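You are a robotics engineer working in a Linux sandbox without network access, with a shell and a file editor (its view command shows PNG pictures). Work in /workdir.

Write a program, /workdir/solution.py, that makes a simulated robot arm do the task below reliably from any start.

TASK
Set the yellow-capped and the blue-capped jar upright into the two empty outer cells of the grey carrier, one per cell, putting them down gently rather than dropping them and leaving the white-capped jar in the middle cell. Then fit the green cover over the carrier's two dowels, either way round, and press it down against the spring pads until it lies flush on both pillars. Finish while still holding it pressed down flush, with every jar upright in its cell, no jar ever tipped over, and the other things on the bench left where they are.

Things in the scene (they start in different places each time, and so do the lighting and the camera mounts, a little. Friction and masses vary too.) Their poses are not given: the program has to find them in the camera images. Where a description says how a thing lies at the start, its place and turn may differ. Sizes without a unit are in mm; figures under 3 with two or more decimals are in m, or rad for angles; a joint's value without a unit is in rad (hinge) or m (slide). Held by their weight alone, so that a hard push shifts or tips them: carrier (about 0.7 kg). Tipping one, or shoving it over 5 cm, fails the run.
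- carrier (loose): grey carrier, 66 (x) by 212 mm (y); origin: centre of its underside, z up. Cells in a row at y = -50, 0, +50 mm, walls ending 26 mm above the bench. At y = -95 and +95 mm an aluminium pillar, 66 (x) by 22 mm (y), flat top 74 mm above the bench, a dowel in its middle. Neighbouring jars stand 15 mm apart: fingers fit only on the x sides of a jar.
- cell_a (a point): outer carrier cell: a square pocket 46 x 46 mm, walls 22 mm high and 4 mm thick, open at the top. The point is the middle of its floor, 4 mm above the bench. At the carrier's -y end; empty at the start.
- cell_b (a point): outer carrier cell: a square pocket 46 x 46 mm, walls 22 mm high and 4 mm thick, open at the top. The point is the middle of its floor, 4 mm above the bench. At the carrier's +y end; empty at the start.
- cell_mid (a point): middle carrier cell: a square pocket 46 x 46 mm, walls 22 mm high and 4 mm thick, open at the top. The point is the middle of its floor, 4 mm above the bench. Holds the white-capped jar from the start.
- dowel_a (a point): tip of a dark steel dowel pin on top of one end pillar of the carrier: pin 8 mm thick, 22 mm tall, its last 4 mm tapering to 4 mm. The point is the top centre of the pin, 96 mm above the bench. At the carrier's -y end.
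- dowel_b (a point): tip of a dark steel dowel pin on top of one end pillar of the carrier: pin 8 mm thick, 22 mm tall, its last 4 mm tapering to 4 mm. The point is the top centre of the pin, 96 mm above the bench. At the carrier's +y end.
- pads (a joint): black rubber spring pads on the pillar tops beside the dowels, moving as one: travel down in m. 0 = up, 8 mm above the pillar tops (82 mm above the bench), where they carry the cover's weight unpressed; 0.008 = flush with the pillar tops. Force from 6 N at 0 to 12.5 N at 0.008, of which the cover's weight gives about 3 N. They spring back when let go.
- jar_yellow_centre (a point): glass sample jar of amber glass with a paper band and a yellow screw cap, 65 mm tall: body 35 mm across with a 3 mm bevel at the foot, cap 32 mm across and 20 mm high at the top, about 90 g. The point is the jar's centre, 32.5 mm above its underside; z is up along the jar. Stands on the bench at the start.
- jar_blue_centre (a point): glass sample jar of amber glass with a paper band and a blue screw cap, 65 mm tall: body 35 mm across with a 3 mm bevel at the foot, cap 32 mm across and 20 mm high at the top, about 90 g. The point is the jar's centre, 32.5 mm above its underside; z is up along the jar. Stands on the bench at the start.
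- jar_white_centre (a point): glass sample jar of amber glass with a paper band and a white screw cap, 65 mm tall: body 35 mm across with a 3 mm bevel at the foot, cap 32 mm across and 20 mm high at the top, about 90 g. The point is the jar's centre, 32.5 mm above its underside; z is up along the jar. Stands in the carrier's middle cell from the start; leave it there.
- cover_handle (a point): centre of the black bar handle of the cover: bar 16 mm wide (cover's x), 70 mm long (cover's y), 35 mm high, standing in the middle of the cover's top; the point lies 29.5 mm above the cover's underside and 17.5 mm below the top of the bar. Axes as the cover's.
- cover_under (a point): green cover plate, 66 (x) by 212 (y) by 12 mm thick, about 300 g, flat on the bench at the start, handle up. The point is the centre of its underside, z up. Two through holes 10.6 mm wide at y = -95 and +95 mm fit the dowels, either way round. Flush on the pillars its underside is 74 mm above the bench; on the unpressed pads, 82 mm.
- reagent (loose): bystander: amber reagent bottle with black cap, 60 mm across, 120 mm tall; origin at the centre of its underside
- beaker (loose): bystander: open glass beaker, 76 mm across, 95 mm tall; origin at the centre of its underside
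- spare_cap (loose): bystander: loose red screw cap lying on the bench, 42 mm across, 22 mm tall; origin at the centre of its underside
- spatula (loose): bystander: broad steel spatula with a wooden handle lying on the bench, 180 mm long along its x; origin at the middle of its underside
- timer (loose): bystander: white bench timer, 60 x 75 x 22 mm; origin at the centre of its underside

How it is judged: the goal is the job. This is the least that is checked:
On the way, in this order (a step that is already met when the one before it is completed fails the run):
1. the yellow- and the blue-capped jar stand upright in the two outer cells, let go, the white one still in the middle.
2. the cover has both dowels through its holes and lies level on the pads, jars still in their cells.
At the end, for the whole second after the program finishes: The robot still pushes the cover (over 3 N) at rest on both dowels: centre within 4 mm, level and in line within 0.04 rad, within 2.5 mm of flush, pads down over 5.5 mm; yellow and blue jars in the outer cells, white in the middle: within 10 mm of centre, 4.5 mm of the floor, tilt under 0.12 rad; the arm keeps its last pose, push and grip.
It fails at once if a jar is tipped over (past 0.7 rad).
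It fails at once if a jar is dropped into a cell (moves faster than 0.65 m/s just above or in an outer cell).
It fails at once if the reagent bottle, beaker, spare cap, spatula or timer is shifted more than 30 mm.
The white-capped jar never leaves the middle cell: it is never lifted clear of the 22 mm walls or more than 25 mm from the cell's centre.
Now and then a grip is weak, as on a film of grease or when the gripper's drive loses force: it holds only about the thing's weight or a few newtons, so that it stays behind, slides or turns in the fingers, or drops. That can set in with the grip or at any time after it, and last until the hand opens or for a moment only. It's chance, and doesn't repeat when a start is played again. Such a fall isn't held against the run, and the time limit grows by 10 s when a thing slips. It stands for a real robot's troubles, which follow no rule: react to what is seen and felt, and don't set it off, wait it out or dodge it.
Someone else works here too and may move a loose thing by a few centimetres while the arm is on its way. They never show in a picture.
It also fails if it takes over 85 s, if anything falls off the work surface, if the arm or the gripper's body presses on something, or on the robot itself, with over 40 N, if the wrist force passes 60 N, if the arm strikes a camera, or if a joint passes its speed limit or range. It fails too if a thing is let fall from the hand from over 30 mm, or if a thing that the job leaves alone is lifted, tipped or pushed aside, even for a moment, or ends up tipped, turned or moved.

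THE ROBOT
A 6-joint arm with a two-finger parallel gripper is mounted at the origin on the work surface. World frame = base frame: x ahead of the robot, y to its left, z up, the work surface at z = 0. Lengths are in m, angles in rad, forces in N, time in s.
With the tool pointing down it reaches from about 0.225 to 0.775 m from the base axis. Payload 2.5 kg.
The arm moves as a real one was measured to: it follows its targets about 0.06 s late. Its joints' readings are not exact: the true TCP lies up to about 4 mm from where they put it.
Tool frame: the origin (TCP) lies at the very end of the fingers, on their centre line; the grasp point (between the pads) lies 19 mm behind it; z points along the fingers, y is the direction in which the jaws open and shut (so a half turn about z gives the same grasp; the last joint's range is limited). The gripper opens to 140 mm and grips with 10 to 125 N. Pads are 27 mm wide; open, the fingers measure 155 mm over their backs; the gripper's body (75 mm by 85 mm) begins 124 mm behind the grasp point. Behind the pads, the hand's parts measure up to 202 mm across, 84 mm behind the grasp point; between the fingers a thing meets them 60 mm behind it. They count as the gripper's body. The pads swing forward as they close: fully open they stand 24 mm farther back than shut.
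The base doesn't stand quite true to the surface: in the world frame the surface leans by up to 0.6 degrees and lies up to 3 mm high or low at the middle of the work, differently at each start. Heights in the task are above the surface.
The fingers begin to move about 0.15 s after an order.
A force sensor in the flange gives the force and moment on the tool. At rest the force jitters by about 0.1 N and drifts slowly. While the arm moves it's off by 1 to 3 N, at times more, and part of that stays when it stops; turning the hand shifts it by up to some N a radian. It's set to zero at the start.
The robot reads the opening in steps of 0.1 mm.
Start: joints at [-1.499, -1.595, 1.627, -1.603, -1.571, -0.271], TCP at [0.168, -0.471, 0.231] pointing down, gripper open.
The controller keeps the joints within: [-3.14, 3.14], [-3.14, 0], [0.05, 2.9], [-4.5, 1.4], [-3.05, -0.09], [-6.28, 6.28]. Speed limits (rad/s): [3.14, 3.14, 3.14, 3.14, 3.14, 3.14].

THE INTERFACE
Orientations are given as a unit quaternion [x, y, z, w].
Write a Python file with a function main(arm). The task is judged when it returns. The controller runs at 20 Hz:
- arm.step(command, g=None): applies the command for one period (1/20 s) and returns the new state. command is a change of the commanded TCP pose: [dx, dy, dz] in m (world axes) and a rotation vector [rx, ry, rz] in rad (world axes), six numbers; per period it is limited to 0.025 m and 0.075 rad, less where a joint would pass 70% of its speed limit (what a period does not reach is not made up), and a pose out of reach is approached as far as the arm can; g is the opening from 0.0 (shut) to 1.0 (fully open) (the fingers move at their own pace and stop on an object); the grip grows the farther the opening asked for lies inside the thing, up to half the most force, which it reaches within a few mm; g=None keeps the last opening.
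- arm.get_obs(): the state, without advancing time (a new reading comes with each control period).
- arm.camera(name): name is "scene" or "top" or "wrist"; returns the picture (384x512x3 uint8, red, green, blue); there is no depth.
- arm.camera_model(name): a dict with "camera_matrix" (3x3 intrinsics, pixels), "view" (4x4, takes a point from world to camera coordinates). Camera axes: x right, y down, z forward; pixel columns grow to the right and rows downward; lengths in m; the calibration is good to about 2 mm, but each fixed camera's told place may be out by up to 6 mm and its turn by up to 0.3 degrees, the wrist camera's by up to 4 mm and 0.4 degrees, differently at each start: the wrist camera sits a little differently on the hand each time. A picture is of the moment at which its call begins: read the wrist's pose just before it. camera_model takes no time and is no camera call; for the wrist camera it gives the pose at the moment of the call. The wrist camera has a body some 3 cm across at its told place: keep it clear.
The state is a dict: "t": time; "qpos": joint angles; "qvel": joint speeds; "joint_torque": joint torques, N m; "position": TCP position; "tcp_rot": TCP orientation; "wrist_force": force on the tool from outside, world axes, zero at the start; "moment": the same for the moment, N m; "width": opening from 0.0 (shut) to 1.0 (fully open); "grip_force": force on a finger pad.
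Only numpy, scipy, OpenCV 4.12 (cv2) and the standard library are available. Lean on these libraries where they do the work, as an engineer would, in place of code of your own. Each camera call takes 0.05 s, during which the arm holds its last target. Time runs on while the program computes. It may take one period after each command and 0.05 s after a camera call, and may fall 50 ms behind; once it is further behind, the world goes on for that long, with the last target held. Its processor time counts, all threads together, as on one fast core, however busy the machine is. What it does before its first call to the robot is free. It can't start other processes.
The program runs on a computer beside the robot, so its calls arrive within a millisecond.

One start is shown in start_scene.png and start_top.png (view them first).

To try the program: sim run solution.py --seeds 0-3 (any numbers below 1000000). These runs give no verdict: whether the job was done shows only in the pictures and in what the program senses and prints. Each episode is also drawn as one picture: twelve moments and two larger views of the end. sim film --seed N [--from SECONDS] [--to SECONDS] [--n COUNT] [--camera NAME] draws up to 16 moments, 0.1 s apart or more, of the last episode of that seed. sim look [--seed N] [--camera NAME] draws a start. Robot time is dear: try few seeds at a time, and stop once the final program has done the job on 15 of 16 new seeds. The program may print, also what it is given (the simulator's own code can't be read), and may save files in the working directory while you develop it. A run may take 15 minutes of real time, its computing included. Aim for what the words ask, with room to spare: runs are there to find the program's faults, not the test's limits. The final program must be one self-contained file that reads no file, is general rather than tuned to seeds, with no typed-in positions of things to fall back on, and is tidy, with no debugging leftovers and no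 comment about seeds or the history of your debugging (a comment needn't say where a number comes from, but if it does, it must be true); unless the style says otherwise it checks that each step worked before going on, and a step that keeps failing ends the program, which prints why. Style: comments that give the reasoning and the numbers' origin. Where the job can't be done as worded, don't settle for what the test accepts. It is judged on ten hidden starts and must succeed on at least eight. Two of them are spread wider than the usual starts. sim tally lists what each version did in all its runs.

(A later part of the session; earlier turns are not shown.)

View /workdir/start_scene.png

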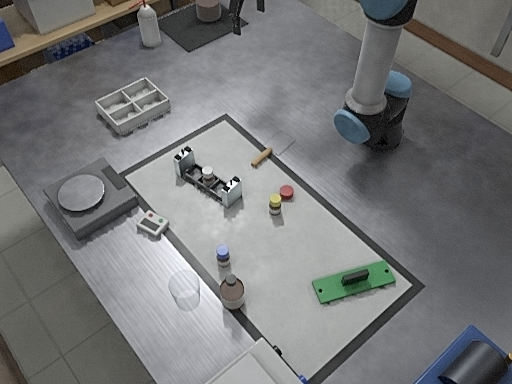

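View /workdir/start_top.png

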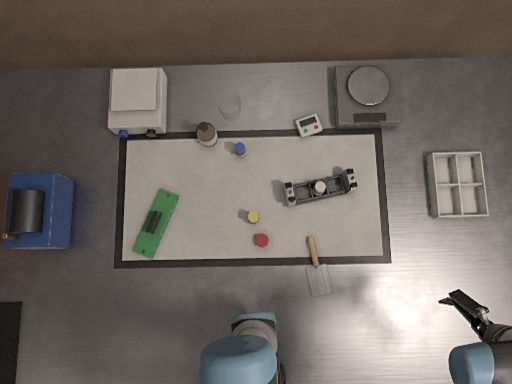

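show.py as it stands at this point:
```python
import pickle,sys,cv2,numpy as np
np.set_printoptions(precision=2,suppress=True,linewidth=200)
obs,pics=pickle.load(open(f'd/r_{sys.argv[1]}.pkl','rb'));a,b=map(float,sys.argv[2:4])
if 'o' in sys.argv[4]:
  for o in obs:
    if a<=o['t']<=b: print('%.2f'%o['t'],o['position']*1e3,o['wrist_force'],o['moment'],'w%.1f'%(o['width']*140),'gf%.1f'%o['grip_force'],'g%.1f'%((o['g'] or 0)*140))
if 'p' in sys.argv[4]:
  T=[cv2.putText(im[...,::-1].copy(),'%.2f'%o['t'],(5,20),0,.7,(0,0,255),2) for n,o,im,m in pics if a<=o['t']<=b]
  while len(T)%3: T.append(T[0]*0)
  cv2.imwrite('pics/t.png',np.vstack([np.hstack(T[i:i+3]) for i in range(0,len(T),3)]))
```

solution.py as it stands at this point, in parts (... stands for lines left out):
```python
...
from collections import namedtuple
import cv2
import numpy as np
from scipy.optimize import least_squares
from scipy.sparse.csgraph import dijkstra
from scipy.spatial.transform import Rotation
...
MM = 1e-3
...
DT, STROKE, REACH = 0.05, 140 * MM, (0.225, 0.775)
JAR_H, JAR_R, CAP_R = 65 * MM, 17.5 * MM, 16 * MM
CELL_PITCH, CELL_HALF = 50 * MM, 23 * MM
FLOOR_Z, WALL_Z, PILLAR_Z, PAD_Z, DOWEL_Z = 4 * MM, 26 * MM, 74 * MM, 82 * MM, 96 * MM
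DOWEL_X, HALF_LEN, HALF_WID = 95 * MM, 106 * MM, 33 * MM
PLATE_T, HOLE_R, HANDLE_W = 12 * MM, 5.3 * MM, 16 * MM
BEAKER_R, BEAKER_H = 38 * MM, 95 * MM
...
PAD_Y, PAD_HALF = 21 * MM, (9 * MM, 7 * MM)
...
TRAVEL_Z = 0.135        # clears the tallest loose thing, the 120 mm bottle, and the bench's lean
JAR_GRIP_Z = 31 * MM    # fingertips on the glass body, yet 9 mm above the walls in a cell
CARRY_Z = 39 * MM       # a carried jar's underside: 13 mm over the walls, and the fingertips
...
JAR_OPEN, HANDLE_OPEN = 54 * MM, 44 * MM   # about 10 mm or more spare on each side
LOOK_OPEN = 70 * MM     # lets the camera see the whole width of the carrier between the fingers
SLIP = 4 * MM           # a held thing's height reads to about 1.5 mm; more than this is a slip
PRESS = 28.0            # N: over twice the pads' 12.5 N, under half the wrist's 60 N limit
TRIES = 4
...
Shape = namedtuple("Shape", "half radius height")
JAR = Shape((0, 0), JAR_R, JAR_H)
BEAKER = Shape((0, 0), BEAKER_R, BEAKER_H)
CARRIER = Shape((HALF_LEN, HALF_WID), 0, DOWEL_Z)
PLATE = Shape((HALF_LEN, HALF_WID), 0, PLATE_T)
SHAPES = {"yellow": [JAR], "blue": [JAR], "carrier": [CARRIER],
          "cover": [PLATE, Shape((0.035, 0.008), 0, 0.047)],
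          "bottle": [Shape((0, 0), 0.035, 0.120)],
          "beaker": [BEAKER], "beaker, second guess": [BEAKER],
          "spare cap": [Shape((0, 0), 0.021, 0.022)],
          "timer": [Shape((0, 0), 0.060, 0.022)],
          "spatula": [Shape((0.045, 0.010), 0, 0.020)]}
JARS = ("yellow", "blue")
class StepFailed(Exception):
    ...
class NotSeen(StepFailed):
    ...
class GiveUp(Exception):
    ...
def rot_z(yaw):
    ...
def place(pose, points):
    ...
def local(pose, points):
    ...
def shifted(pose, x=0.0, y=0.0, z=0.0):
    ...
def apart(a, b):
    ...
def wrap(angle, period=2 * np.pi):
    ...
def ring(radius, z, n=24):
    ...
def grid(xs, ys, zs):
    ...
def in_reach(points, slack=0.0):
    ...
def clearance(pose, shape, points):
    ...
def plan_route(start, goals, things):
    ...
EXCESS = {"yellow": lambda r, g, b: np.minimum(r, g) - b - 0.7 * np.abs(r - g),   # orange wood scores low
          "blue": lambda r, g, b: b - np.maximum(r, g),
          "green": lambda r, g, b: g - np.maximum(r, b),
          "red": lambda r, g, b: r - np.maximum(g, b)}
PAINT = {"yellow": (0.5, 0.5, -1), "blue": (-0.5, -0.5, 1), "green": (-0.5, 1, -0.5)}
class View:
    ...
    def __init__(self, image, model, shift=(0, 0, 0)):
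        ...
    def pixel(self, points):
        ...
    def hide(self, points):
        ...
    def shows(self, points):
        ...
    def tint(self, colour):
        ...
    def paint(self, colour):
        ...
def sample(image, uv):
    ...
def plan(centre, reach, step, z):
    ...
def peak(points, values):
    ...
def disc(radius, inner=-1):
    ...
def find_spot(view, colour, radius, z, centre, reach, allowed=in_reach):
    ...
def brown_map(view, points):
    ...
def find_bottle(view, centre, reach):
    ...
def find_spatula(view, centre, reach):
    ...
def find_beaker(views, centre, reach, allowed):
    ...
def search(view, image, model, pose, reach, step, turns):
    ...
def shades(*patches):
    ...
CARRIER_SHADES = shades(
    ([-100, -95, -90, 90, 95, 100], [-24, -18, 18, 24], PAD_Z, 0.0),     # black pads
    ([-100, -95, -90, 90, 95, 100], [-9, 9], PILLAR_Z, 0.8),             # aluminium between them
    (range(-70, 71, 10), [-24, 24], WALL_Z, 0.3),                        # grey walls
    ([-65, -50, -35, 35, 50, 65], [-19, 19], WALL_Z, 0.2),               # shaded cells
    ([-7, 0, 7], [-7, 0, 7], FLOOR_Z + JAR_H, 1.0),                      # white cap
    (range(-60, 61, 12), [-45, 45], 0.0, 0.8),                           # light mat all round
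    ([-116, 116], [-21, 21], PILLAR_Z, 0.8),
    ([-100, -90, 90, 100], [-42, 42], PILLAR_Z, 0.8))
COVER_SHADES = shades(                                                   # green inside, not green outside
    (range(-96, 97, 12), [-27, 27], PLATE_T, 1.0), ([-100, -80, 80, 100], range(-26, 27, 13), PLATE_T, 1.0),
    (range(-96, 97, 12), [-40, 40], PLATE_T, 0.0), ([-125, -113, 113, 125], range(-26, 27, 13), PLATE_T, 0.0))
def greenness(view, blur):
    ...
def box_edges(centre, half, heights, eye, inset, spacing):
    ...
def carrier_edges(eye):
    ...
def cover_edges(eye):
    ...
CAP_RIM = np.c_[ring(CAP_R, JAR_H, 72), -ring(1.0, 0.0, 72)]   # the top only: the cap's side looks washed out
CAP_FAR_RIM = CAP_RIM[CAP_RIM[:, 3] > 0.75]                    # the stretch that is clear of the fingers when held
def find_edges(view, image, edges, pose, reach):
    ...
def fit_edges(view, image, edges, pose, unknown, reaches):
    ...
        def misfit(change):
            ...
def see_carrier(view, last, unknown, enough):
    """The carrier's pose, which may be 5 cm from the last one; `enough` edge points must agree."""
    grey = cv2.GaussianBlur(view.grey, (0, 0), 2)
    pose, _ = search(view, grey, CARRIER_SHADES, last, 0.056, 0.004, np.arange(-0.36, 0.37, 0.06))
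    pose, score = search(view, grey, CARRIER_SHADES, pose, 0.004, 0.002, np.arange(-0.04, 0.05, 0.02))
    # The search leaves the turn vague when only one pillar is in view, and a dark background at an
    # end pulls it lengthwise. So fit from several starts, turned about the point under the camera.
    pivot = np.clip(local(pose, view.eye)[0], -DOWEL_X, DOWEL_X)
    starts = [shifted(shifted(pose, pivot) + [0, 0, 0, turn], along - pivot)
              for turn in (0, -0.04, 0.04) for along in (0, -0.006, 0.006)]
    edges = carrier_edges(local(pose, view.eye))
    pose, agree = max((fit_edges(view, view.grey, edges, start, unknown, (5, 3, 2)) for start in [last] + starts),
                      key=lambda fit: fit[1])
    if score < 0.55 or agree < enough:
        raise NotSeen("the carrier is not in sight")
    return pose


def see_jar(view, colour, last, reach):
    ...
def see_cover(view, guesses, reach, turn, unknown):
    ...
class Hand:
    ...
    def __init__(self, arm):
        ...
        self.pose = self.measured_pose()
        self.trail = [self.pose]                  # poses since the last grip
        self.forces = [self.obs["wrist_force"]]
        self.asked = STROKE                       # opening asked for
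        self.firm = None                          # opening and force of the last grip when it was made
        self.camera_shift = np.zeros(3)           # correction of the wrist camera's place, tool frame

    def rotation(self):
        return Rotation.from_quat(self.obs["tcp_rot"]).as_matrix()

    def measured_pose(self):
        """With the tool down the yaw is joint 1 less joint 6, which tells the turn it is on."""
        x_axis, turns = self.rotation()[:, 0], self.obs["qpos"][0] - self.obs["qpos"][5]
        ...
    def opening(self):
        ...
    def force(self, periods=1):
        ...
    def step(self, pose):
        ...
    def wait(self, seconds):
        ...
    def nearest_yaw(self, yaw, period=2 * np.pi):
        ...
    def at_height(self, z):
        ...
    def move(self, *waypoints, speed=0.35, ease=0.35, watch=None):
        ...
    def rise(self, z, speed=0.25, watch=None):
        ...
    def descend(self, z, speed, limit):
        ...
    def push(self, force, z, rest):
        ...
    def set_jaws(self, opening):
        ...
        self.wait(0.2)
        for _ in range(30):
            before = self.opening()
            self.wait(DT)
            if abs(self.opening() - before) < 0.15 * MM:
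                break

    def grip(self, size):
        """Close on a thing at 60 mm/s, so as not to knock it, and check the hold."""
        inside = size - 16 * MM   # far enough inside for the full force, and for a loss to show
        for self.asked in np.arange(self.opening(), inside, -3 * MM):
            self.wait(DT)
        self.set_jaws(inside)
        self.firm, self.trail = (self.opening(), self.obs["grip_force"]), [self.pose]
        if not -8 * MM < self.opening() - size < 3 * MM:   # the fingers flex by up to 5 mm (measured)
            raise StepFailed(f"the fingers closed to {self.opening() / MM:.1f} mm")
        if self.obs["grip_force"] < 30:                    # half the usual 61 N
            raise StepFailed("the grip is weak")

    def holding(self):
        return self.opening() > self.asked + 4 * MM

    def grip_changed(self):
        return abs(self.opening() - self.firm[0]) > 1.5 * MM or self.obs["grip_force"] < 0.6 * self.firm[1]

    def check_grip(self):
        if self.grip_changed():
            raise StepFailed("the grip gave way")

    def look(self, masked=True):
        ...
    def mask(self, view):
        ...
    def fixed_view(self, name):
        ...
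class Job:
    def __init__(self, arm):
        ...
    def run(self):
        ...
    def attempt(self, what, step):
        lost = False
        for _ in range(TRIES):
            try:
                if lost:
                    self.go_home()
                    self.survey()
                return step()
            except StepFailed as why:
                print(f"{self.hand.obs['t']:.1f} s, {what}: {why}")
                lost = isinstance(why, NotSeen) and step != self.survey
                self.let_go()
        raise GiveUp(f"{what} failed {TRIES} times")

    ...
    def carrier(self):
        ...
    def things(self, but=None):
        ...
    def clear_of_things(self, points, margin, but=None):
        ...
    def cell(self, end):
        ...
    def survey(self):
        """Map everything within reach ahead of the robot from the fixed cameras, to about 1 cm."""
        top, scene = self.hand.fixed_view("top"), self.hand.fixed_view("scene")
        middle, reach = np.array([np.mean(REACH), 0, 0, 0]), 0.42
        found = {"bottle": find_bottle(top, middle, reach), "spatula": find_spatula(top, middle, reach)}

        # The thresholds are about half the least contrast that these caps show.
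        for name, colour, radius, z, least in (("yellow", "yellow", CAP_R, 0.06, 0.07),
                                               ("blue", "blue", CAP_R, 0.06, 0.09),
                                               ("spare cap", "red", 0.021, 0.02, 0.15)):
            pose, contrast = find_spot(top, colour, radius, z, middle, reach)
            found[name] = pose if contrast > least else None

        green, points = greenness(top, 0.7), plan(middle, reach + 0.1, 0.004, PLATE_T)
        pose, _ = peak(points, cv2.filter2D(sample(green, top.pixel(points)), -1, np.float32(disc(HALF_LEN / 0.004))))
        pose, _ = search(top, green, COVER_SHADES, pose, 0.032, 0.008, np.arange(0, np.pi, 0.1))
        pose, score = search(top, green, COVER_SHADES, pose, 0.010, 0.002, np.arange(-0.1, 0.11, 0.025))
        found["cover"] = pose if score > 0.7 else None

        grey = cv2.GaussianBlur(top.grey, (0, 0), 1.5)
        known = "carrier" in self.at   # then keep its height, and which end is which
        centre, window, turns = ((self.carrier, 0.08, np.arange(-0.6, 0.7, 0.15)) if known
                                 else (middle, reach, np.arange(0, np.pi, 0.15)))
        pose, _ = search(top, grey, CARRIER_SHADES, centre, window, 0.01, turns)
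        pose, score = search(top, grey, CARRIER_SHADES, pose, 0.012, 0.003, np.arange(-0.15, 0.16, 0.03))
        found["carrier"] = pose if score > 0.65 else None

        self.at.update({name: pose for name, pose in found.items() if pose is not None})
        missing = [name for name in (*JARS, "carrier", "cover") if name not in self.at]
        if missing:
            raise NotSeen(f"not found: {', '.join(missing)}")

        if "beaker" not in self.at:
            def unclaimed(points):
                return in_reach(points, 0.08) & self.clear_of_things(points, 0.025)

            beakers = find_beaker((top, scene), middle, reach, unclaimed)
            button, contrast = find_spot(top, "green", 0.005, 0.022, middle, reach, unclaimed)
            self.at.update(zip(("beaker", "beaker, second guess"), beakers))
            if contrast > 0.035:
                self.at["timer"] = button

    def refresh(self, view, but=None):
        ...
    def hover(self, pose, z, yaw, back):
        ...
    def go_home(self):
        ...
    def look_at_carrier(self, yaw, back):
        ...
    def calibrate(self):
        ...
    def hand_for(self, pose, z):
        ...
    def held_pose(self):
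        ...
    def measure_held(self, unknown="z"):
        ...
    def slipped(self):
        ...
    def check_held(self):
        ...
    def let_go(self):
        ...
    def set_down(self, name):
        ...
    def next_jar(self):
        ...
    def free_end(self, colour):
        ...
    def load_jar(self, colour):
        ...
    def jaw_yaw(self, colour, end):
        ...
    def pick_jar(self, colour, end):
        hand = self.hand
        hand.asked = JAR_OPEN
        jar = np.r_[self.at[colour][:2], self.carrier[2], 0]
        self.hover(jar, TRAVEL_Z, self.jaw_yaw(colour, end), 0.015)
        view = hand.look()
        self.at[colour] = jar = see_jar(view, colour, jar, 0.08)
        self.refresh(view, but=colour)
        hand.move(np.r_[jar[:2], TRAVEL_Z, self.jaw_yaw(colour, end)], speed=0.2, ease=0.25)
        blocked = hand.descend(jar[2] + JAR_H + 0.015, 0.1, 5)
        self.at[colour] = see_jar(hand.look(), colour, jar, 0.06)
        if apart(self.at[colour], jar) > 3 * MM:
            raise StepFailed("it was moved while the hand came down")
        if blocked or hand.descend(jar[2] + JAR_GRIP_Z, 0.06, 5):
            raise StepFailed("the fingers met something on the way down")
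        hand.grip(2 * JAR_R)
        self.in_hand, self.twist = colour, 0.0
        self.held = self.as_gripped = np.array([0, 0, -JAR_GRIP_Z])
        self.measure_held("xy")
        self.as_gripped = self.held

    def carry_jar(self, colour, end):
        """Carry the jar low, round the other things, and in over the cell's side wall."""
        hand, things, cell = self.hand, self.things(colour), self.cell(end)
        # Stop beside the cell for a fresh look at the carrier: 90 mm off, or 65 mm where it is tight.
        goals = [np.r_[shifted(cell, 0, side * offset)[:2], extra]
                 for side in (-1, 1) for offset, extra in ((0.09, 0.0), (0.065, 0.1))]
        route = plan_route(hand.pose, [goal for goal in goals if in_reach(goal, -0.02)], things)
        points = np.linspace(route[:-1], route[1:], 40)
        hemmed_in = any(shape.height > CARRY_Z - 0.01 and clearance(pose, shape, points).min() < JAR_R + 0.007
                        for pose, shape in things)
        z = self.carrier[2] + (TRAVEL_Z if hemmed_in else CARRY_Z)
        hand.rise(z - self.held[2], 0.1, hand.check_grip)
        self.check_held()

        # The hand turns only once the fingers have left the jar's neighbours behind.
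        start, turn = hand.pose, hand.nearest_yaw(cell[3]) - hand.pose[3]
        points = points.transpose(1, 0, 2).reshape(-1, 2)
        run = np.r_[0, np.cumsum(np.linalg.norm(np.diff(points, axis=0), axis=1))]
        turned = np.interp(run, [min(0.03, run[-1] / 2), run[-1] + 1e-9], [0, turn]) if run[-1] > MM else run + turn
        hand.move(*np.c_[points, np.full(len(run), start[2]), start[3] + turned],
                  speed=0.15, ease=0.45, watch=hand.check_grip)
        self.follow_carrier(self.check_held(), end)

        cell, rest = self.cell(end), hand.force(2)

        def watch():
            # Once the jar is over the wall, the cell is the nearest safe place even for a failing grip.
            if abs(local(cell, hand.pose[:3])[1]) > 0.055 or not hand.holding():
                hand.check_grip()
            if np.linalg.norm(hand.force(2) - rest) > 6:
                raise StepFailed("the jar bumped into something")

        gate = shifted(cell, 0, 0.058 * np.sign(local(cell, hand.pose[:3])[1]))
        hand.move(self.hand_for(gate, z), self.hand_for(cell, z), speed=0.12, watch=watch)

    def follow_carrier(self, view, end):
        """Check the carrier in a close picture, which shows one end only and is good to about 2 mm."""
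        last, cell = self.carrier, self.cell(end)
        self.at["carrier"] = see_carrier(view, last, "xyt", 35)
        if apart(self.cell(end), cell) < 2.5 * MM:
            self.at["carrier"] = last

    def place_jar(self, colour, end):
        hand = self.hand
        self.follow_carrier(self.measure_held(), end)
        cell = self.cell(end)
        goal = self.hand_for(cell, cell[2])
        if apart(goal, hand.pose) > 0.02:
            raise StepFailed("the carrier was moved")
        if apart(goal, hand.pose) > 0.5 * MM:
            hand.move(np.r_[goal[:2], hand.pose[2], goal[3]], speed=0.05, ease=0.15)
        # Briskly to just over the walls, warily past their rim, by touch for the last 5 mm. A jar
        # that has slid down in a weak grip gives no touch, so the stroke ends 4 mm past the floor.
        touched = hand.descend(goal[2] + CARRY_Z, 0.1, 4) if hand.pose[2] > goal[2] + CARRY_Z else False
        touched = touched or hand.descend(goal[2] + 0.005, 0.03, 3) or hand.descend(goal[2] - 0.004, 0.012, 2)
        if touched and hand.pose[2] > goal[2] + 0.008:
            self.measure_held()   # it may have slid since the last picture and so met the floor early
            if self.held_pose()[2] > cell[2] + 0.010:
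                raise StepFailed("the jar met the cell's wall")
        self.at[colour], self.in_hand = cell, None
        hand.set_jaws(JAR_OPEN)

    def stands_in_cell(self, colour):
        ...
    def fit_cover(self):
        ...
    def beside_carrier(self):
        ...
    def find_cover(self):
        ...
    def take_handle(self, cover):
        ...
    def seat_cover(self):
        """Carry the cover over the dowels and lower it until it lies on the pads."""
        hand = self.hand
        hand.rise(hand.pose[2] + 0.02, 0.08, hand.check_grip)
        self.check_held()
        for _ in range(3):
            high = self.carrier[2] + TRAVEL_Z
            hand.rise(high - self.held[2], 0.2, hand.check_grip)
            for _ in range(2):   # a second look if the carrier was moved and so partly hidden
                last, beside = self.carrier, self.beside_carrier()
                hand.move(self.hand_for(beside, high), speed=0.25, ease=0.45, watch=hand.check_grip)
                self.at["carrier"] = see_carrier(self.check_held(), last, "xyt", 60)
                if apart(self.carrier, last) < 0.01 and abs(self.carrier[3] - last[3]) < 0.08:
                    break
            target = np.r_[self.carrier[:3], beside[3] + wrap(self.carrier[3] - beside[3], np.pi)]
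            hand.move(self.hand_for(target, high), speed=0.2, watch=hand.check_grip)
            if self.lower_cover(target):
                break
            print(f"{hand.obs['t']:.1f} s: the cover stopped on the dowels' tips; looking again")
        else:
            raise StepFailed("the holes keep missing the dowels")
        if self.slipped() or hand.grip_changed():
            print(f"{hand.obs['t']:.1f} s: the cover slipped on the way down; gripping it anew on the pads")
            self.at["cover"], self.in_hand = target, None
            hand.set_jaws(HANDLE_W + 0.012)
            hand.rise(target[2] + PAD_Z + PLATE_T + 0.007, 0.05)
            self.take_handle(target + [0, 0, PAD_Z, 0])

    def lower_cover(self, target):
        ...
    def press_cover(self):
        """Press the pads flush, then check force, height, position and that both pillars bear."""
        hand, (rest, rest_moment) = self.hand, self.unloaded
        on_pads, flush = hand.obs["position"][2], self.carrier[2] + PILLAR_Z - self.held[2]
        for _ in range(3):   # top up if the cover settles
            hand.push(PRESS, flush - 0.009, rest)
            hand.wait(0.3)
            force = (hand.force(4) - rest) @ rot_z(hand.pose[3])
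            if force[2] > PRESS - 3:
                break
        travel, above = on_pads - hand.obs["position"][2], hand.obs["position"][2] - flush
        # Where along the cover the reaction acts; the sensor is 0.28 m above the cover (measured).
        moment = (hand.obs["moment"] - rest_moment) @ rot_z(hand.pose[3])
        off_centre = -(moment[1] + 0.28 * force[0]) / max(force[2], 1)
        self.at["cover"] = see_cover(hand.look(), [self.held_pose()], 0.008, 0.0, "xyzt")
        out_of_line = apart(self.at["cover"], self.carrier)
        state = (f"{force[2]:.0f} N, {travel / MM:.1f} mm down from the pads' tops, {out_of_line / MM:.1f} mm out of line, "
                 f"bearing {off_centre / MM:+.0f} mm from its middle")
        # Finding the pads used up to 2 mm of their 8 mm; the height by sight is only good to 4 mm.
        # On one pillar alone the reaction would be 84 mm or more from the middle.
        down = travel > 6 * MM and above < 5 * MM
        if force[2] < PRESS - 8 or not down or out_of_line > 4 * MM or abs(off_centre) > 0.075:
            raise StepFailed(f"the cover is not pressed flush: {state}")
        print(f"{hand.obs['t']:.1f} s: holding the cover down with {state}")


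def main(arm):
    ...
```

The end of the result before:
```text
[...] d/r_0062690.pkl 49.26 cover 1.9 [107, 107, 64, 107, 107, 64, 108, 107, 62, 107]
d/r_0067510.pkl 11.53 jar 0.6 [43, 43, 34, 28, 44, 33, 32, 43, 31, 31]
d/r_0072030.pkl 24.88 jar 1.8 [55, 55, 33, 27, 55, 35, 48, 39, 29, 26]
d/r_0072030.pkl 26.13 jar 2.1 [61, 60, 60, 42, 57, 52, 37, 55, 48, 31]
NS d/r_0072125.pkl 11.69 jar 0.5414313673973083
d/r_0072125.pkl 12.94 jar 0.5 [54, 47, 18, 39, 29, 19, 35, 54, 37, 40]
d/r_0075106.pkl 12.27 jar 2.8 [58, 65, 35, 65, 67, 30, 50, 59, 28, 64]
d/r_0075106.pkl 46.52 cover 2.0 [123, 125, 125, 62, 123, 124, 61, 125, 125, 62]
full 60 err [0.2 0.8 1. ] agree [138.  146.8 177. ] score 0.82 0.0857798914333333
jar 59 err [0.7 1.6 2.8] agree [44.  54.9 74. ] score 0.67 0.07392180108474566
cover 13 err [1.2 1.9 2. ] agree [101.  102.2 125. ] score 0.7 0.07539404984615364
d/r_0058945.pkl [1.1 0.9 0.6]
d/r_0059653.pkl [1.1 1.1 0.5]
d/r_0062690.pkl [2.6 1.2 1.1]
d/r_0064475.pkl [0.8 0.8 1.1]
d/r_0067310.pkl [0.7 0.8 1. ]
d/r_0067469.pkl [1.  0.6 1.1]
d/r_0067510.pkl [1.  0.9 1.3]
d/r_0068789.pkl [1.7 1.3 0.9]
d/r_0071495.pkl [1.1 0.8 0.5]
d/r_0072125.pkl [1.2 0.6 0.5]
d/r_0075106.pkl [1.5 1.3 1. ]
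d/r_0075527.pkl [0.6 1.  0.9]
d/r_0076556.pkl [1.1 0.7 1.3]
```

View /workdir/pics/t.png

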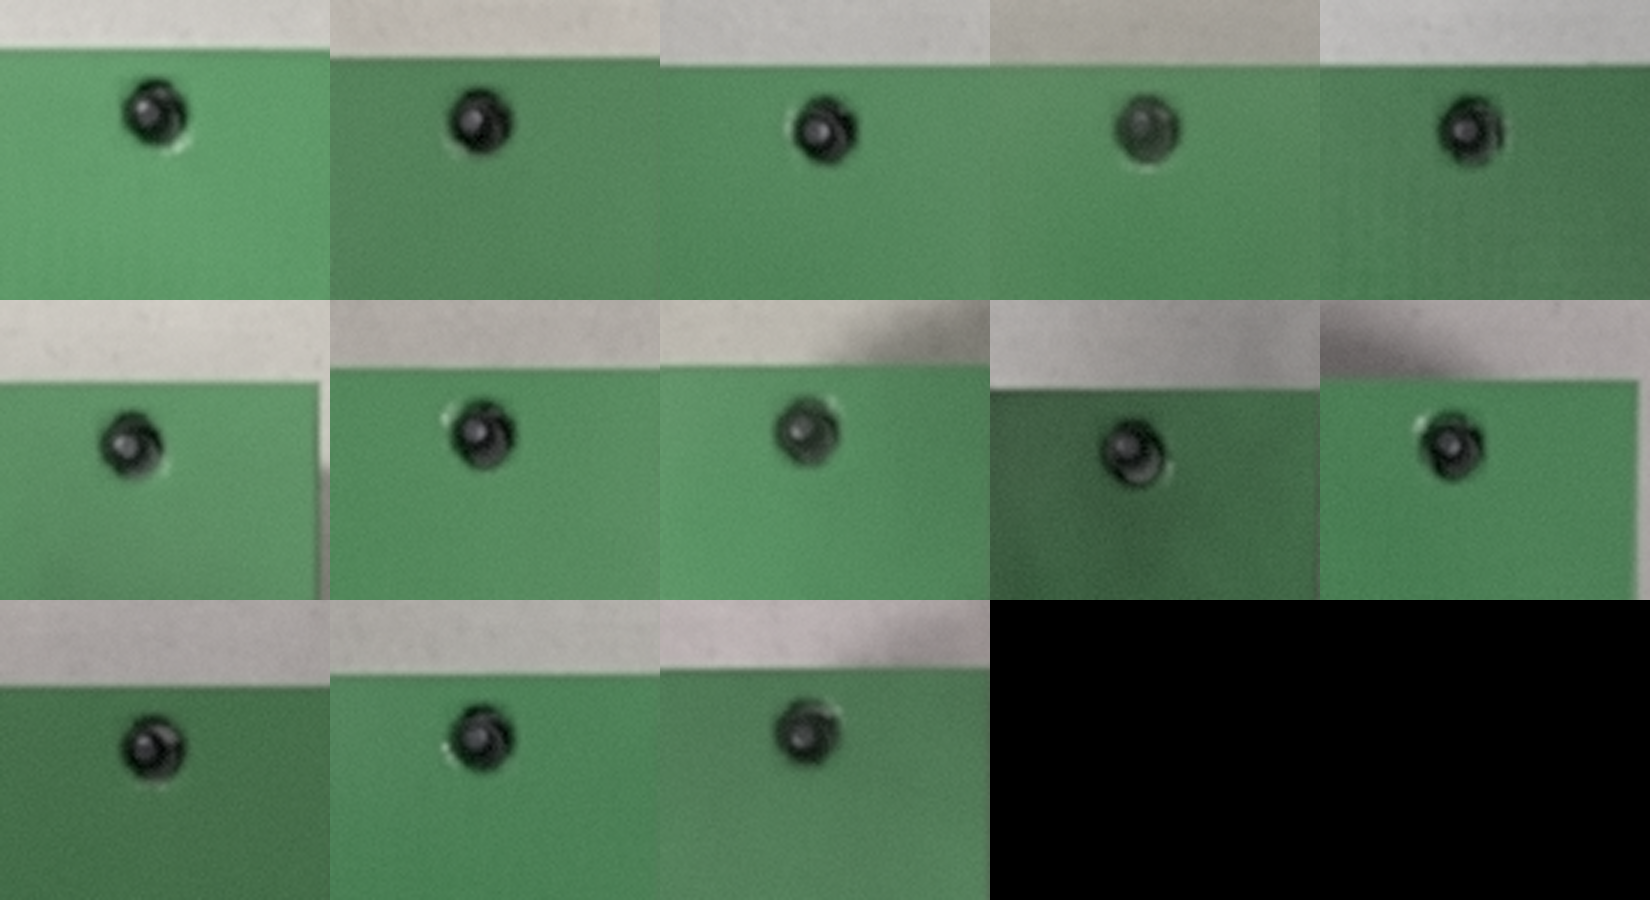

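```bash
cd /workdir; grep -a see_carrier d/r_0072125.txt | head -4;  python3 -c "
import pickle,cv2,numpy as np
T=[]
for r,t in(('0072125',11.69),('0067510',11.53),('0062690',35.61),('0072030',24.88)):
  o,p=pickle.load(open(f'd/r_{r}.pkl','rb'));T.append(cv2.resize(min(p,key=lambda x:abs(x[1]['t']-t))[2][...,::-1],None,fx=1.5,fy=1.5))
cv2.imwrite('pics/t.png',np.vstack([np.hstack(T[:2]),np.hstack(T[2:])]))"
```

View /workdir/pics/t.png

```text
1.99 see_carrier [ 0.4552 -0.3363  0.0027  1.4666] {'score': 0.86, 'agree': [102, 194, 149, 138]}
3.69 see_carrier [ 0.4523 -0.3405  0.0027  1.4666] {'score': 0.84, 'agree': [166, 167, 123, 166]}
11.69 see_carrier [ 0.4556 -0.3402  0.0027  1.4637] {'score': 0.57, 'agree': [57, 34, 18, 35]}
12.94 see_carrier [ 0.4547 -0.3399  0.0027  1.4543] {'score': 0.85, 'agree': [53, 48, 34, 47]}
```

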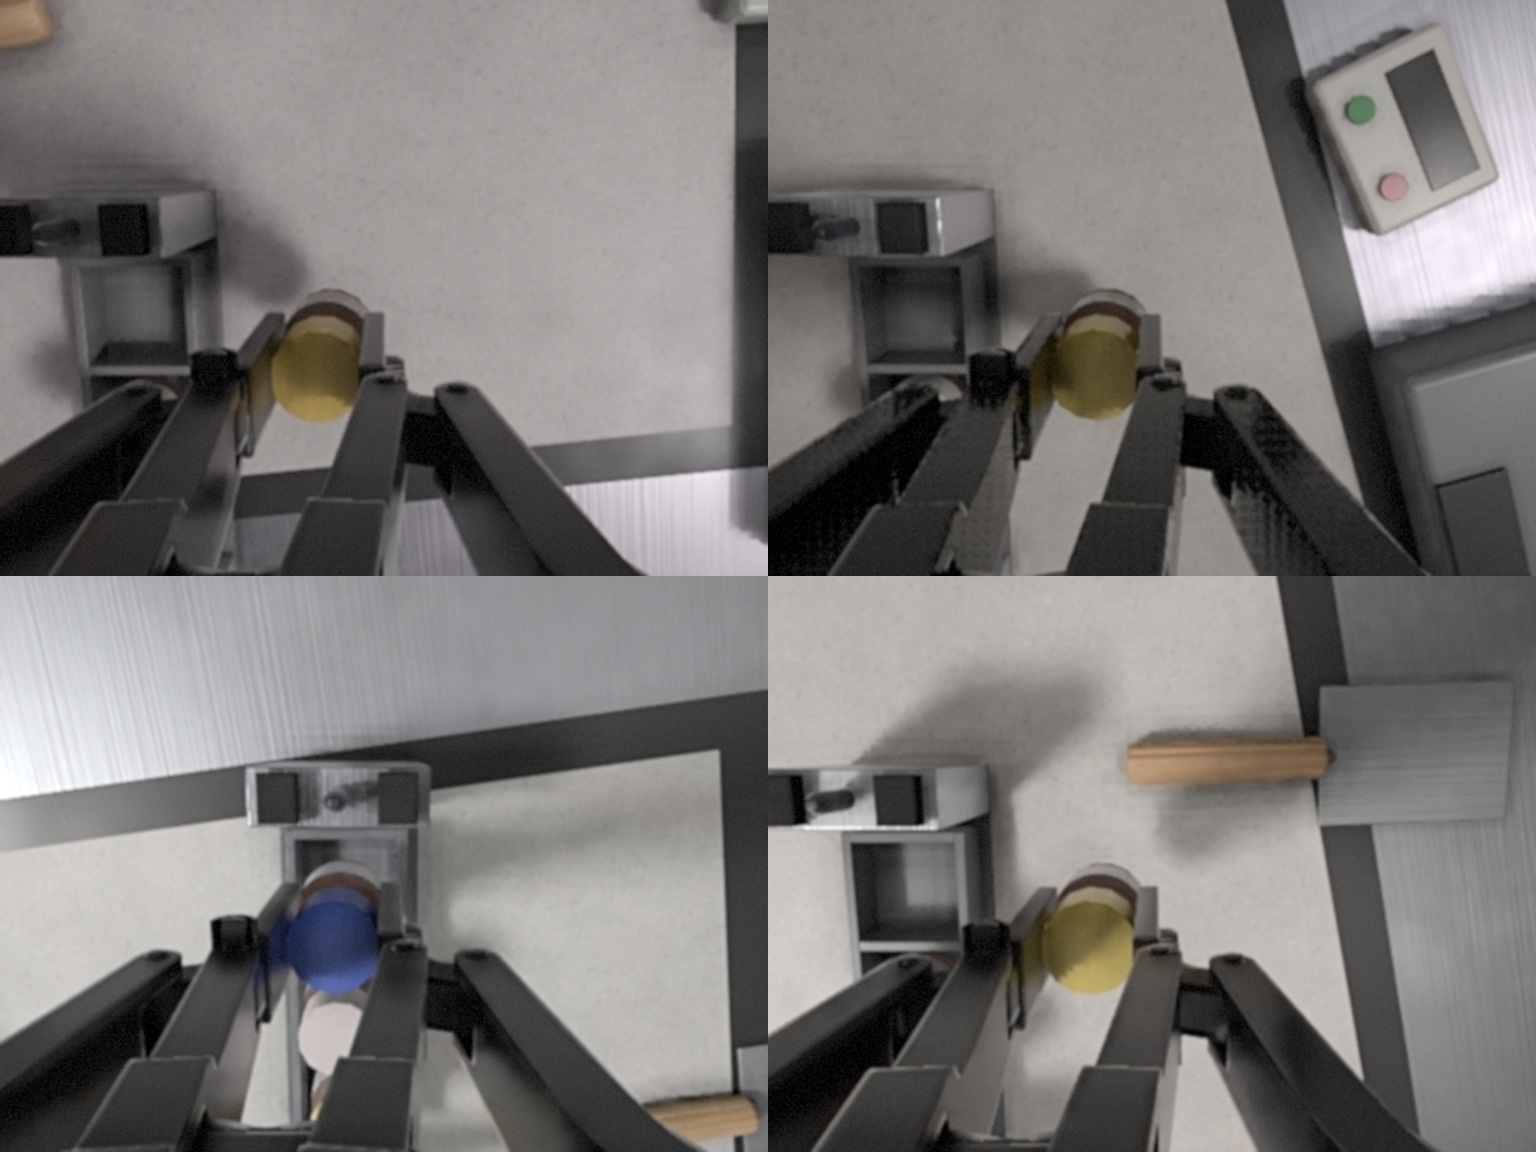

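```bash
cd /workdir; python3 - <<'E'
s=open('solution.py').read()
def rep(a,b):
    global s
    assert s.count(a)==1,(a,s.count(a)); s=s.replace(a,b)
rep("TRIES = 4","TRIES = 6               # a weak grip can come several times running")
rep("    pose, score = search(view, grey, CARRIER_SHADES, pose, 0.004","    pose, _ = search(view, grey, CARRIER_SHADES, pose, 0.004")
rep("if score < 0.55 or agree < enough:","if agree < enough:")
a=s.index("    def grip(self, size)");b=s.index("    def holding")
s=s[:a]+'''    def grip(self, size):
        """Close on a standing thing at 60 mm/s, so as not to knock it, and check the hold."""
        inside = size - 16 * MM   # far enough inside for the full force, and for a loss to show
        for _ in range(3):
            for opening in np.arange(self.opening(), inside, -3 * MM):
                self.asked = opening
                self.wait(DT)
            self.set_jaws(inside)
            if not -8 * MM < self.opening() - size < 3 * MM:   # the fingers flex by up to 5 mm (measured)
                raise StepFailed(f"the fingers closed to {self.opening() / MM:.1f} mm")
            if self.obs["grip_force"] > 45:                    # a sound grip reads about 61 N
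                self.firm, self.trail = (self.opening(), self.obs["grip_force"]), [self.pose]
                return
            self.say("the grip is weak; opening and gripping again")
            self.set_jaws(size + 12 * MM)
        raise StepFailed("the grip stays weak")

'''+s[b:]
rep('''    def rotation(self):''','''    def say(self, text):
        print(f"{self.obs['t']:.1f} s: {text}")

    def rotation(self):''')
rep('''print(f"{self.hand.obs['t']:.1f} s, {what}: {why}")''','''self.hand.say(f"{what}: {why}")''')
s=s.replace('''print(f"{hand.obs['t']:.1f} s: holding''','''hand.say(f"holding''').replace('''print(f"{hand.obs['t']:.1f} s: ''','''hand.say("''')
a=s.index("        self.hover(jar, TRAVEL_Z");b=s.index("        hand.grip(2 * JAR_R)")
s=s[:a]+'''        over_cap, blocked = jar[2] + JAR_H + 0.015, False
        if apart(hand.pose, jar) < 0.005 and hand.pose[2] < jar[2] + JAR_H:
            hand.rise(over_cap)   # it was just set down here, and the fingers had room
        else:
            self.hover(jar, TRAVEL_Z, self.jaw_yaw(colour, end), 0.015)
            view = hand.look()
            self.at[colour] = jar = see_jar(view, colour, jar, 0.08)
            self.refresh(view, but=colour)
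            hand.move(np.r_[jar[:2], TRAVEL_Z, self.jaw_yaw(colour, end)], speed=0.2, ease=0.25)
            blocked = hand.descend(over_cap, 0.1, 5)
        self.at[colour] = jar = see_jar(hand.look(), colour, jar, 0.06)
        if apart(jar, hand.pose) > 0.008:
            raise StepFailed("it is no longer under the hand")
        if apart(jar, hand.pose) > 1.5 * MM:
            hand.move(np.r_[jar[:2], hand.pose[2:]], speed=0.05, ease=0.15)
        if blocked or hand.descend(jar[2] + JAR_GRIP_Z, 0.06, 5):
            raise StepFailed("the fingers met something on the way down")
'''+s[b:]
rep('''        # Stop beside the cell for a fresh look at the carrier: 90 mm off, or 65 mm where it is tight.
        goals = [np.r_[shifted(cell, 0, side * offset)[:2], extra]
                 for side in (-1, 1) for offset, extra in ((0.09, 0.0), (0.065, 0.1))]
''','''        # Stop beside the cell for a fresh look at the carrier, as far off as keeps it in the picture
        # (the camera sits to one side of the hand), or closer at extra cost where room is tight.
        goals = [np.r_[shifted(cell, 0, offset)[:2], extra]
                 for offset, extra in ((0.09, 0.0), (-0.078, 0.0), (0.065, 0.1), (-0.065, 0.1))]
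''')
a=s.index("    def follow_carrier");b=s.index("    def place_jar")
s=s[:a]+'''    def follow_carrier(self, view, end):
        """Check the carrier in a close picture, and find it anew if it has been moved.

        Such a picture shows one end only and is good to about 2 mm, so the look from
        above stands if it is confirmed. A true fit has 40 to 90 points agreeing, a false one about 20.
        """
        last = self.carrier
        pose, agree = fit_edges(view, view.grey, carrier_edges(local(last, view.eye)), last, "xyt", (4, 3, 2))
        if agree < 30 or apart(shifted(pose, end * CELL_PITCH), self.cell(end)) > 3 * MM:
            self.at["carrier"] = see_carrier(view, last, "xyt", 40)

'''+s[b:]
rep('''        found["carrier"] = pose if score > 0.65 else None
''','''        unmoved = known and apart(pose, centre) < 0.015   # then the wrist camera's pose is the better one
        found["carrier"] = pose if score > 0.65 and not unmoved else None
''')
open('solution.py','w').write(s)
E
cat > inject.py <<'E'

# fault injection for development only
_step=_Rec.step; _S={}
def _inj(s,c,g=None):
    j=_S.get('job'); mode=_S['mode']
    if j and not _S.get('done'):
        h=j.hand; n=0
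        d=apart(h.pose,h.trail[0])
        if mode=='coverdrop' and j.in_hand=='cover' and d>.12: n,op=8,.024
        if mode=='coverlate' and j.in_hand=='cover' and apart(h.pose,j.carrier)<.004 and h.pose[2]<.125: n,op=3,.020
        if mode=='jardrop' and j.in_hand in JARS and len(j.loaded)==1 and d>.06: n,op=8,.042
        if n: _S.update(done=True,n=n,op=op); print('inject',mode,s.t)
    if _S.get('n',0)>0: _S['n']-=1; g=_S['op']/.14
    return _step(s,c,g)
_Rec.step=_inj
_init=Job.__init__
def _i(self,arm): _init(self,arm); _S['job']=self
Job.__init__=_i
_lc=Job.lower_cover
def _l(self,t):
    if _S['mode']=='jardrop' and not _S.get('miss'): _S['miss']=1; t=shifted(t,.001,.005); print('inject miss')
    elif _S['mode']=='coverdrop': t=shifted(t,.0015,.002); print('inject 2.5 mm')
    return _lc(self,t)
Job.lower_cover=_l
E
for p in "coverdrop 24" "coverlate 3" "jardrop 7"; do set -- $p; (cat solution.py wrapdev.py inject.py; echo "_S['mode']='$1'") > dev_$1.py; sim run dev_$1.py --seeds $2; done
```

```text
seed 24: ran (60.75 s, 0.7 s of it while the program computed)
  peaks (forces smoothed over 0.04 s; joint_speed as a share of its limit): {'wrist_N': 26.06, 'joint_speed': 0.49}; upsets: ['jar_yellow was moved 35 mm at 4.4 s']
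  printed:
    inject coverdrop 39.5
    39.7 s: fitting the cover: the grip gave way
    inject 2.5 mm
    59.4 s: holding the cover down with 29 N, 8.1 mm down from the pads' tops, 2.5 mm out of line, bearing -10 mm from its middle
    d/r_0071531
seed 24 drawn, picture: /workdir/pics/film_36_24.png
1 run
seed 3: ran (47.42 s, 0.72 s of it while the program computed)
  peaks (forces smoothed over 0.04 s; joint_speed as a share of its limit): {'wrist_N': 28.2, 'joint_speed': 0.58}; upsets: ['jar_yellow was moved 25 mm at 1.8 s']
  printed:
    inject coverlate 41.6667
    42.1 s: the cover slipped on the way down; gripping it anew on the pads
    46.1 s: holding the cover down with 28 N, 7.9 mm down from the pads' tops, 1.2 mm out of line, bearing +9 mm from its middle
    d/r_0069774
seed 3 drawn, picture: /workdir/pics/film_37_3.png
1 run
seed 7: ran (69.88 s, 0.72 s of it while the program computed)
  peaks (forces smoothed over 0.04 s; joint_speed as a share of its limit): {'wrist_N': 29.51, 'joint_speed': 0.46}
  printed:
    inject jardrop 23.6167
    23.8 s: loading the yellow jar: the grip gave way
    inject miss
    53.6 s: fitting the cover: the cover is not pressed flush: 28 N, 8.0 mm down from the pads' tops, 4.6 mm out of line, bearing -0 mm from its middle
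    61.1 s: fitting the cover: the cover is not pressed flush: 29 N, 8.0 mm down from the pads' tops, 4.2 mm out of line, bearing +9 mm from its middle
    68.5 s: holding the cover down with 28 N, 8.0 mm down from the pads' tops, 4.0 mm out of line, bearing +9 mm from its middle
    d/r_0072030
seed 7 drawn, picture: /workdir/pics/film_38_7.png
1 run
```

```bash
cd /workdir; awk '$1>22 && $1<31 || $1>46' d/r_0072030.txt | cut -c1-150; echo; awk '$1>38' d/r_0071531.txt | cut -c1-150; echo;  awk '$1>40' d/r_0069774.txt | cut -c1-150; python3 show.py 0072030 49.8 51.3 o
```

View /workdir/pics/film_38_7.png

```text
22.17   held [  1.0118   0.5655 -31.    ] 0.0000 0.0000 17
22.17 route [[0.447, 0.033], [0.469, -0.19]]
22.92   held [  1.0118   0.5655 -31.508 ] 0.0000 0.0000 17
23.97 !! measure_held the cap is out of place in the fingers {'score': 0.25, 'agree': [58, 17, 17, 0]}
24.52 touch 0.0668 40.2112
26.57 see_jar [ 0.4591 -0.0595  0.0006  0.    ] {'score': 0.26, 'agree': [17, 17, 0, 72]}
27.82 see_jar [ 0.4594 -0.06    0.0006  0.    ] {'score': 0.26, 'agree': [17, 0, 72, 54]}
29.72   held [  1.378   0.109 -31.   ] 0.0000 0.0000 17
29.72 route [[0.459, -0.059], [0.469, -0.19]]
30.47   held [  1.378    0.109  -30.6232] 0.0000 0.0000 17
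47.08 see_cover [ 0.4332 -0.1534  0.1364  1.3535] {'score': 0.99, 'agree': [106, 106, 106, 103]}
47.08   held [ -0.468    0.1538 -13.3854] 0.0033 0.0009 103
47.08 see_carrier [ 0.5565 -0.158   0.0022  1.3516] {'score': 0.8, 'agree': [63, 128, 69, 65]}
48.17 see_cover [ 0.5566 -0.1577  0.1362  1.3518] {'score': 0.99, 'agree': [128, 69, 65, 103]}
48.17   held [ -0.3484   0.1391 -13.3854] 0.0027 0.0009 103
50.62 push 12 False -0.1000 [ 1.7082 -1.5316  1.1156]
51.12 push 4 True 2.9000 [ 0.7651 -0.8503  5.9733]
51.33 see_cover [ 0.5523 -0.1564  0.0819  1.3522] {'score': 0.99, 'agree': [65, 103, 103, 102]}
51.33   held [ -0.5444  -0.193  -13.3854] 0.0034 0.0009 102
53.33 push 28.0000 True 5.0500 [-4.1978  2.8338 28.3251]
53.62 see_cover [ 0.5522 -0.1563  0.0741  1.3514] {'score': 0.98, 'agree': [103, 102, 102, 94]}
55.52 see_cover [ 0.5532 -0.1566  0.0817  1.3528] {'score': 1.0, 'agree': [102, 102, 94, 182]}
56.88 see_cover [ 0.5529 -0.1566  0.0818  1.3541] {'score': 1.0, 'agree': [102, 94, 182, 116]}
58.38 touch 0.0953 9.6109
59.12 see_cover [ 0.5529 -0.1566  0.0819  1.3541] {'score': 0.99, 'agree': [94, 182, 116, 104]}
59.12   held [ -0.0591   0.2798 -13.7754] 0.0013 0.0000 104
60.77 push 28.0000 True 4.1018 [-3.794  2.713 29.015]
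61.08 see_cover [ 0.5526 -0.1566  0.074   1.3533] {'score': 0.98, 'agree': [182, 116, 104, 96]}
63.02 see_cover [ 0.5533 -0.1567  0.0817  1.3539] {'score': 1.0, 'agree': [116, 104, 96, 177]}
64.42 see_cover [ 0.5531 -0.1566  0.0818  1.3558] {'score': 1.0, 'agree': [104, 96, 177, 119]}
65.92 touch 0.0953 9.6180
66.67 see_cover [ 0.553  -0.1567  0.0819  1.3553] {'score': 0.99, 'agree': [96, 177, 119, 103]}
66.67   held [ -0.0428   0.3042 -13.7721] 0.0014 0.0000 103
68.22 push 28.0000 True 4.1170 [-3.5605  2.76   28.2474]
68.53 see_cover [ 0.5527 -0.1567  0.074   1.3548] {'score': 0.98, 'agree': [177, 119, 103, 98]}

39.85 !! see_cover the cover is not in sight {'score': 0.52, 'agree': [104, 103, 103, 38]}
39.85 !! measure_held the cover is not in sight {'score': 0.52, 'agree': [104, 103, 103, 38]}
43.85 touch 0.0146 7.4909
45.60 see_cover [ 0.4883  0.1238 -0.0013  1.0013] {'score': 1.0, 'agree': [103, 103, 38, 145]}
47.15 see_cover [0.4883 0.1225 0.0017 1.0075] {'score': 1.0, 'agree': [103, 38, 145, 118]}
48.45 touch 0.0147 11.9746
49.20 see_cover [0.4883 0.1224 0.0015 1.004 ] {'score': 0.99, 'agree': [38, 145, 118, 103]}
49.20   held [ -1.1562  -0.785  -13.579 ] 0.0027 0.0000 103
49.85 see_cover [0.4881 0.1224 0.0212 1.0047] {'score': 0.99, 'agree': [145, 118, 103, 101]}
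49.85   held [ -0.8585  -0.3725 -16.3746] 0.0026 0.0028 95
52.95 see_cover [ 0.4509 -0.2849  0.1339  1.5729] {'score': 0.98, 'agree': [103, 101, 95, 99]}
52.95   held [ -0.9175  -0.1587 -16.3746] 0.0028 0.0028 97
52.95 see_carrier [ 0.5724 -0.2633 -0.0019  1.5748] {'score': 0.83, 'agree': [59, 112, 104, 57]}
54.05 see_cover [ 0.5726 -0.2633  0.1337  1.5745] {'score': 0.98, 'agree': [112, 104, 57, 101]}
54.05   held [ -0.7931  -0.2991 -16.3746] 0.0033 0.0028 101
56.30 push 12 False -0.4000 [-0.0701 -0.4962  0.9945]
56.80 push 4 True 2.9000 [-1.6835  2.1389  5.6395]
57.00 see_cover [ 0.5705 -0.2621  0.0788  1.5741] {'score': 0.98, 'agree': [57, 101, 101, 101]}
57.00   held [ -0.9784  -0.3362 -16.3746] 0.0034 0.0028 100
59.10 push 28.0000 True 4.5000 [-3.5501  2.7781 28.71  ]
59.40 see_cover [ 0.5703 -0.262   0.0707  1.5746] {'score': 1.0, 'agree': [101, 101, 100, 95]}

41.02 see_cover [ 0.5173 -0.2422  0.1302 -4.639 ] {'score': 0.97, 'agree': [121, 61, 117, 104]}
41.02   held [ -0.2327  -0.3211 -11.0151] -0.0008 -0.0019 69
41.92 touch 0.1134 1.9108
42.12 see_cover [ 0.516  -0.2423  0.0814 -4.6464] {'score': 1.0, 'agree': [117, 104, 69, 106]}
42.12   held [  0.3897   0.9207 -30.2079] -0.0015 -0.0019 106
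43.32 touch 0.0952 10.7409
44.07 see_cover [ 0.5166 -0.2423  0.0795 -4.6459] {'score': 0.96, 'agree': [104, 69, 106, 102]}
44.07   held [  0.3704   0.292  -16.1161] -0.0010 0.0000 102
45.77 push 28.0000 True 6.8000 [-4.0127  2.6613 28.2106]
46.07 see_cover [ 0.5163 -0.2422  0.0715 -4.6459] {'score': 1.0, 'agree': [69, 106, 102, 99]}
49.83 [ 551.86 -155.47  111.58] [-3.28 -1.26 -3.08] [0.02 0.06 0.04] w14.0 gf60.9 g0.0
49.88 [ 551.87 -155.47  110.88] [-3.25 -1.5  -3.01] [0.01 0.07 0.05] w14.0 gf60.9 g0.0
49.92 [ 551.87 -155.46  110.19] [-3.76 -1.12 -2.66] [-0.01  0.1   0.05] w14.0 gf60.9 g0.0
49.98 [ 551.94 -155.51  109.61] [-4.99 -0.53  2.13] [0.13 0.33 0.01] w14.0 gf61.3 g0.0
50.02 [ 552.09 -155.59  109.16] [-3.41 -1.74  1.23] [-0.22 -0.06 -0.08] w14.0 gf61.3 g0.0
50.08 [ 552.19 -155.69  108.84] [-2.57 -2.5   0.66] [-0.51 -0.41  0.02] w14.0 gf61.3 g0.0
50.12 [ 552.27 -155.77  108.42] [-1.96 -3.19 -1.31] [-0.49 -0.64  0.11] w14.0 gf61.1 g0.0
50.17 [ 552.32 -155.81  107.96] [-1.98 -4.   -0.06] [-0.69 -0.77  0.09] w14.0 gf61.2 g0.0
50.23 [ 552.42 -155.91  107.46] [-1.27 -3.69  0.23] [-0.84 -1.    0.1 ] w14.0 gf61.3 g0.0
50.27 [ 552.49 -156.01  107.07] [-1.1  -2.83  0.18] [-0.74 -0.85  0.09] w14.0 gf61.2 g0.0
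50.33 [ 552.47 -156.03  106.64] [-1.41 -3.16  0.02] [-0.71 -0.8   0.08] w14.0 gf61.2 g0.0
50.38 [ 552.5  -156.07  106.22] [-0.98 -2.98  0.19] [-0.74 -0.83  0.08] w14.0 gf61.2 g0.0
50.42 [ 552.55 -156.11  105.83] [-1.3  -3.12 -1.51] [-0.72 -0.77  0.08] w14.0 gf61.1 g0.0
50.48 [ 552.44 -156.03  105.2 ] [-2.33 -2.44 -2.14] [-0.55 -0.58  0.07] w14.0 gf61.0 g0.0
50.52 [ 552.41 -156.01  104.48] [-2.32 -2.52 -2.23] [-0.59 -0.64  0.07] w14.0 gf61.0 g0.0
50.58 [ 552.4  -156.01  103.76] [-1.92 -2.35 -1.93] [-0.61 -0.64  0.06] w14.0 gf61.0 g0.0
50.62 [ 552.39 -156.01  103.05] [-2.17 -2.26 -2.32] [-0.62 -0.62  0.07] w14.0 gf61.0 g0.0
50.67 [ 552.38 -156.01  102.35] [-2.56 -2.09 -2.54] [-0.62 -0.61  0.08] w14.0 gf61.0 g0.0
50.73 [ 552.38 -156.01  101.65] [-2.12 -2.52 -2.6 ] [-0.63 -0.6   0.07] w14.0 gf61.0 g0.0
50.77 [ 552.38 -156.01  100.93] [-2.72 -3.03 -2.6 ] [-0.64 -0.59  0.07] w14.0 gf61.0 g0.0
50.83 [ 552.38 -156.02  100.24] [-2.27 -2.79 -2.49] [-0.63 -0.6   0.07] w14.0 gf61.0 g0.0
50.88 [ 552.38 -156.01   99.54] [-2.35 -2.39 -2.26] [-0.62 -0.6   0.07] w14.0 gf61.0 g0.0
50.92 [ 552.38 -156.02   98.85] [-2.39 -3.04 -1.97] [-0.64 -0.6   0.08] w14.0 gf61.0 g0.0
50.98 [ 552.39 -156.02   98.14] [-2.13 -2.77 -2.54] [-0.63 -0.61  0.08] w14.0 gf61.0 g0.0
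51.02 [ 552.39 -156.02   97.45] [-2.2  -2.62 -2.38] [-0.62 -0.6   0.08] w14.0 gf61.0 g0.0
51.08 [ 552.38 -156.02   96.75] [-2.05 -2.7  -1.98] [-0.62 -0.6   0.08] w14.0 gf61.0 g0.0
51.12 [ 552.39 -156.01   96.05] [-3.11 -1.58  2.54] [-0.32 -0.12  0.06] w14.0 gf61.6 g0.0
51.17 [ 552.4  -156.01   95.71] [-4.05 -1.83  3.57] [-0.27  0.07  0.05] w14.0 gf61.5 g0.0
51.23 [ 552.4  -156.01   95.68] [-4.25 -1.6   3.12] [-0.25  0.15  0.04] w14.0 gf61.5 g0.0
51.27 [ 552.41 -156.02   95.7 ] [-4.14 -1.62  3.  ] [-0.27  0.11  0.04] w14.0 gf61.5 g0.0
```

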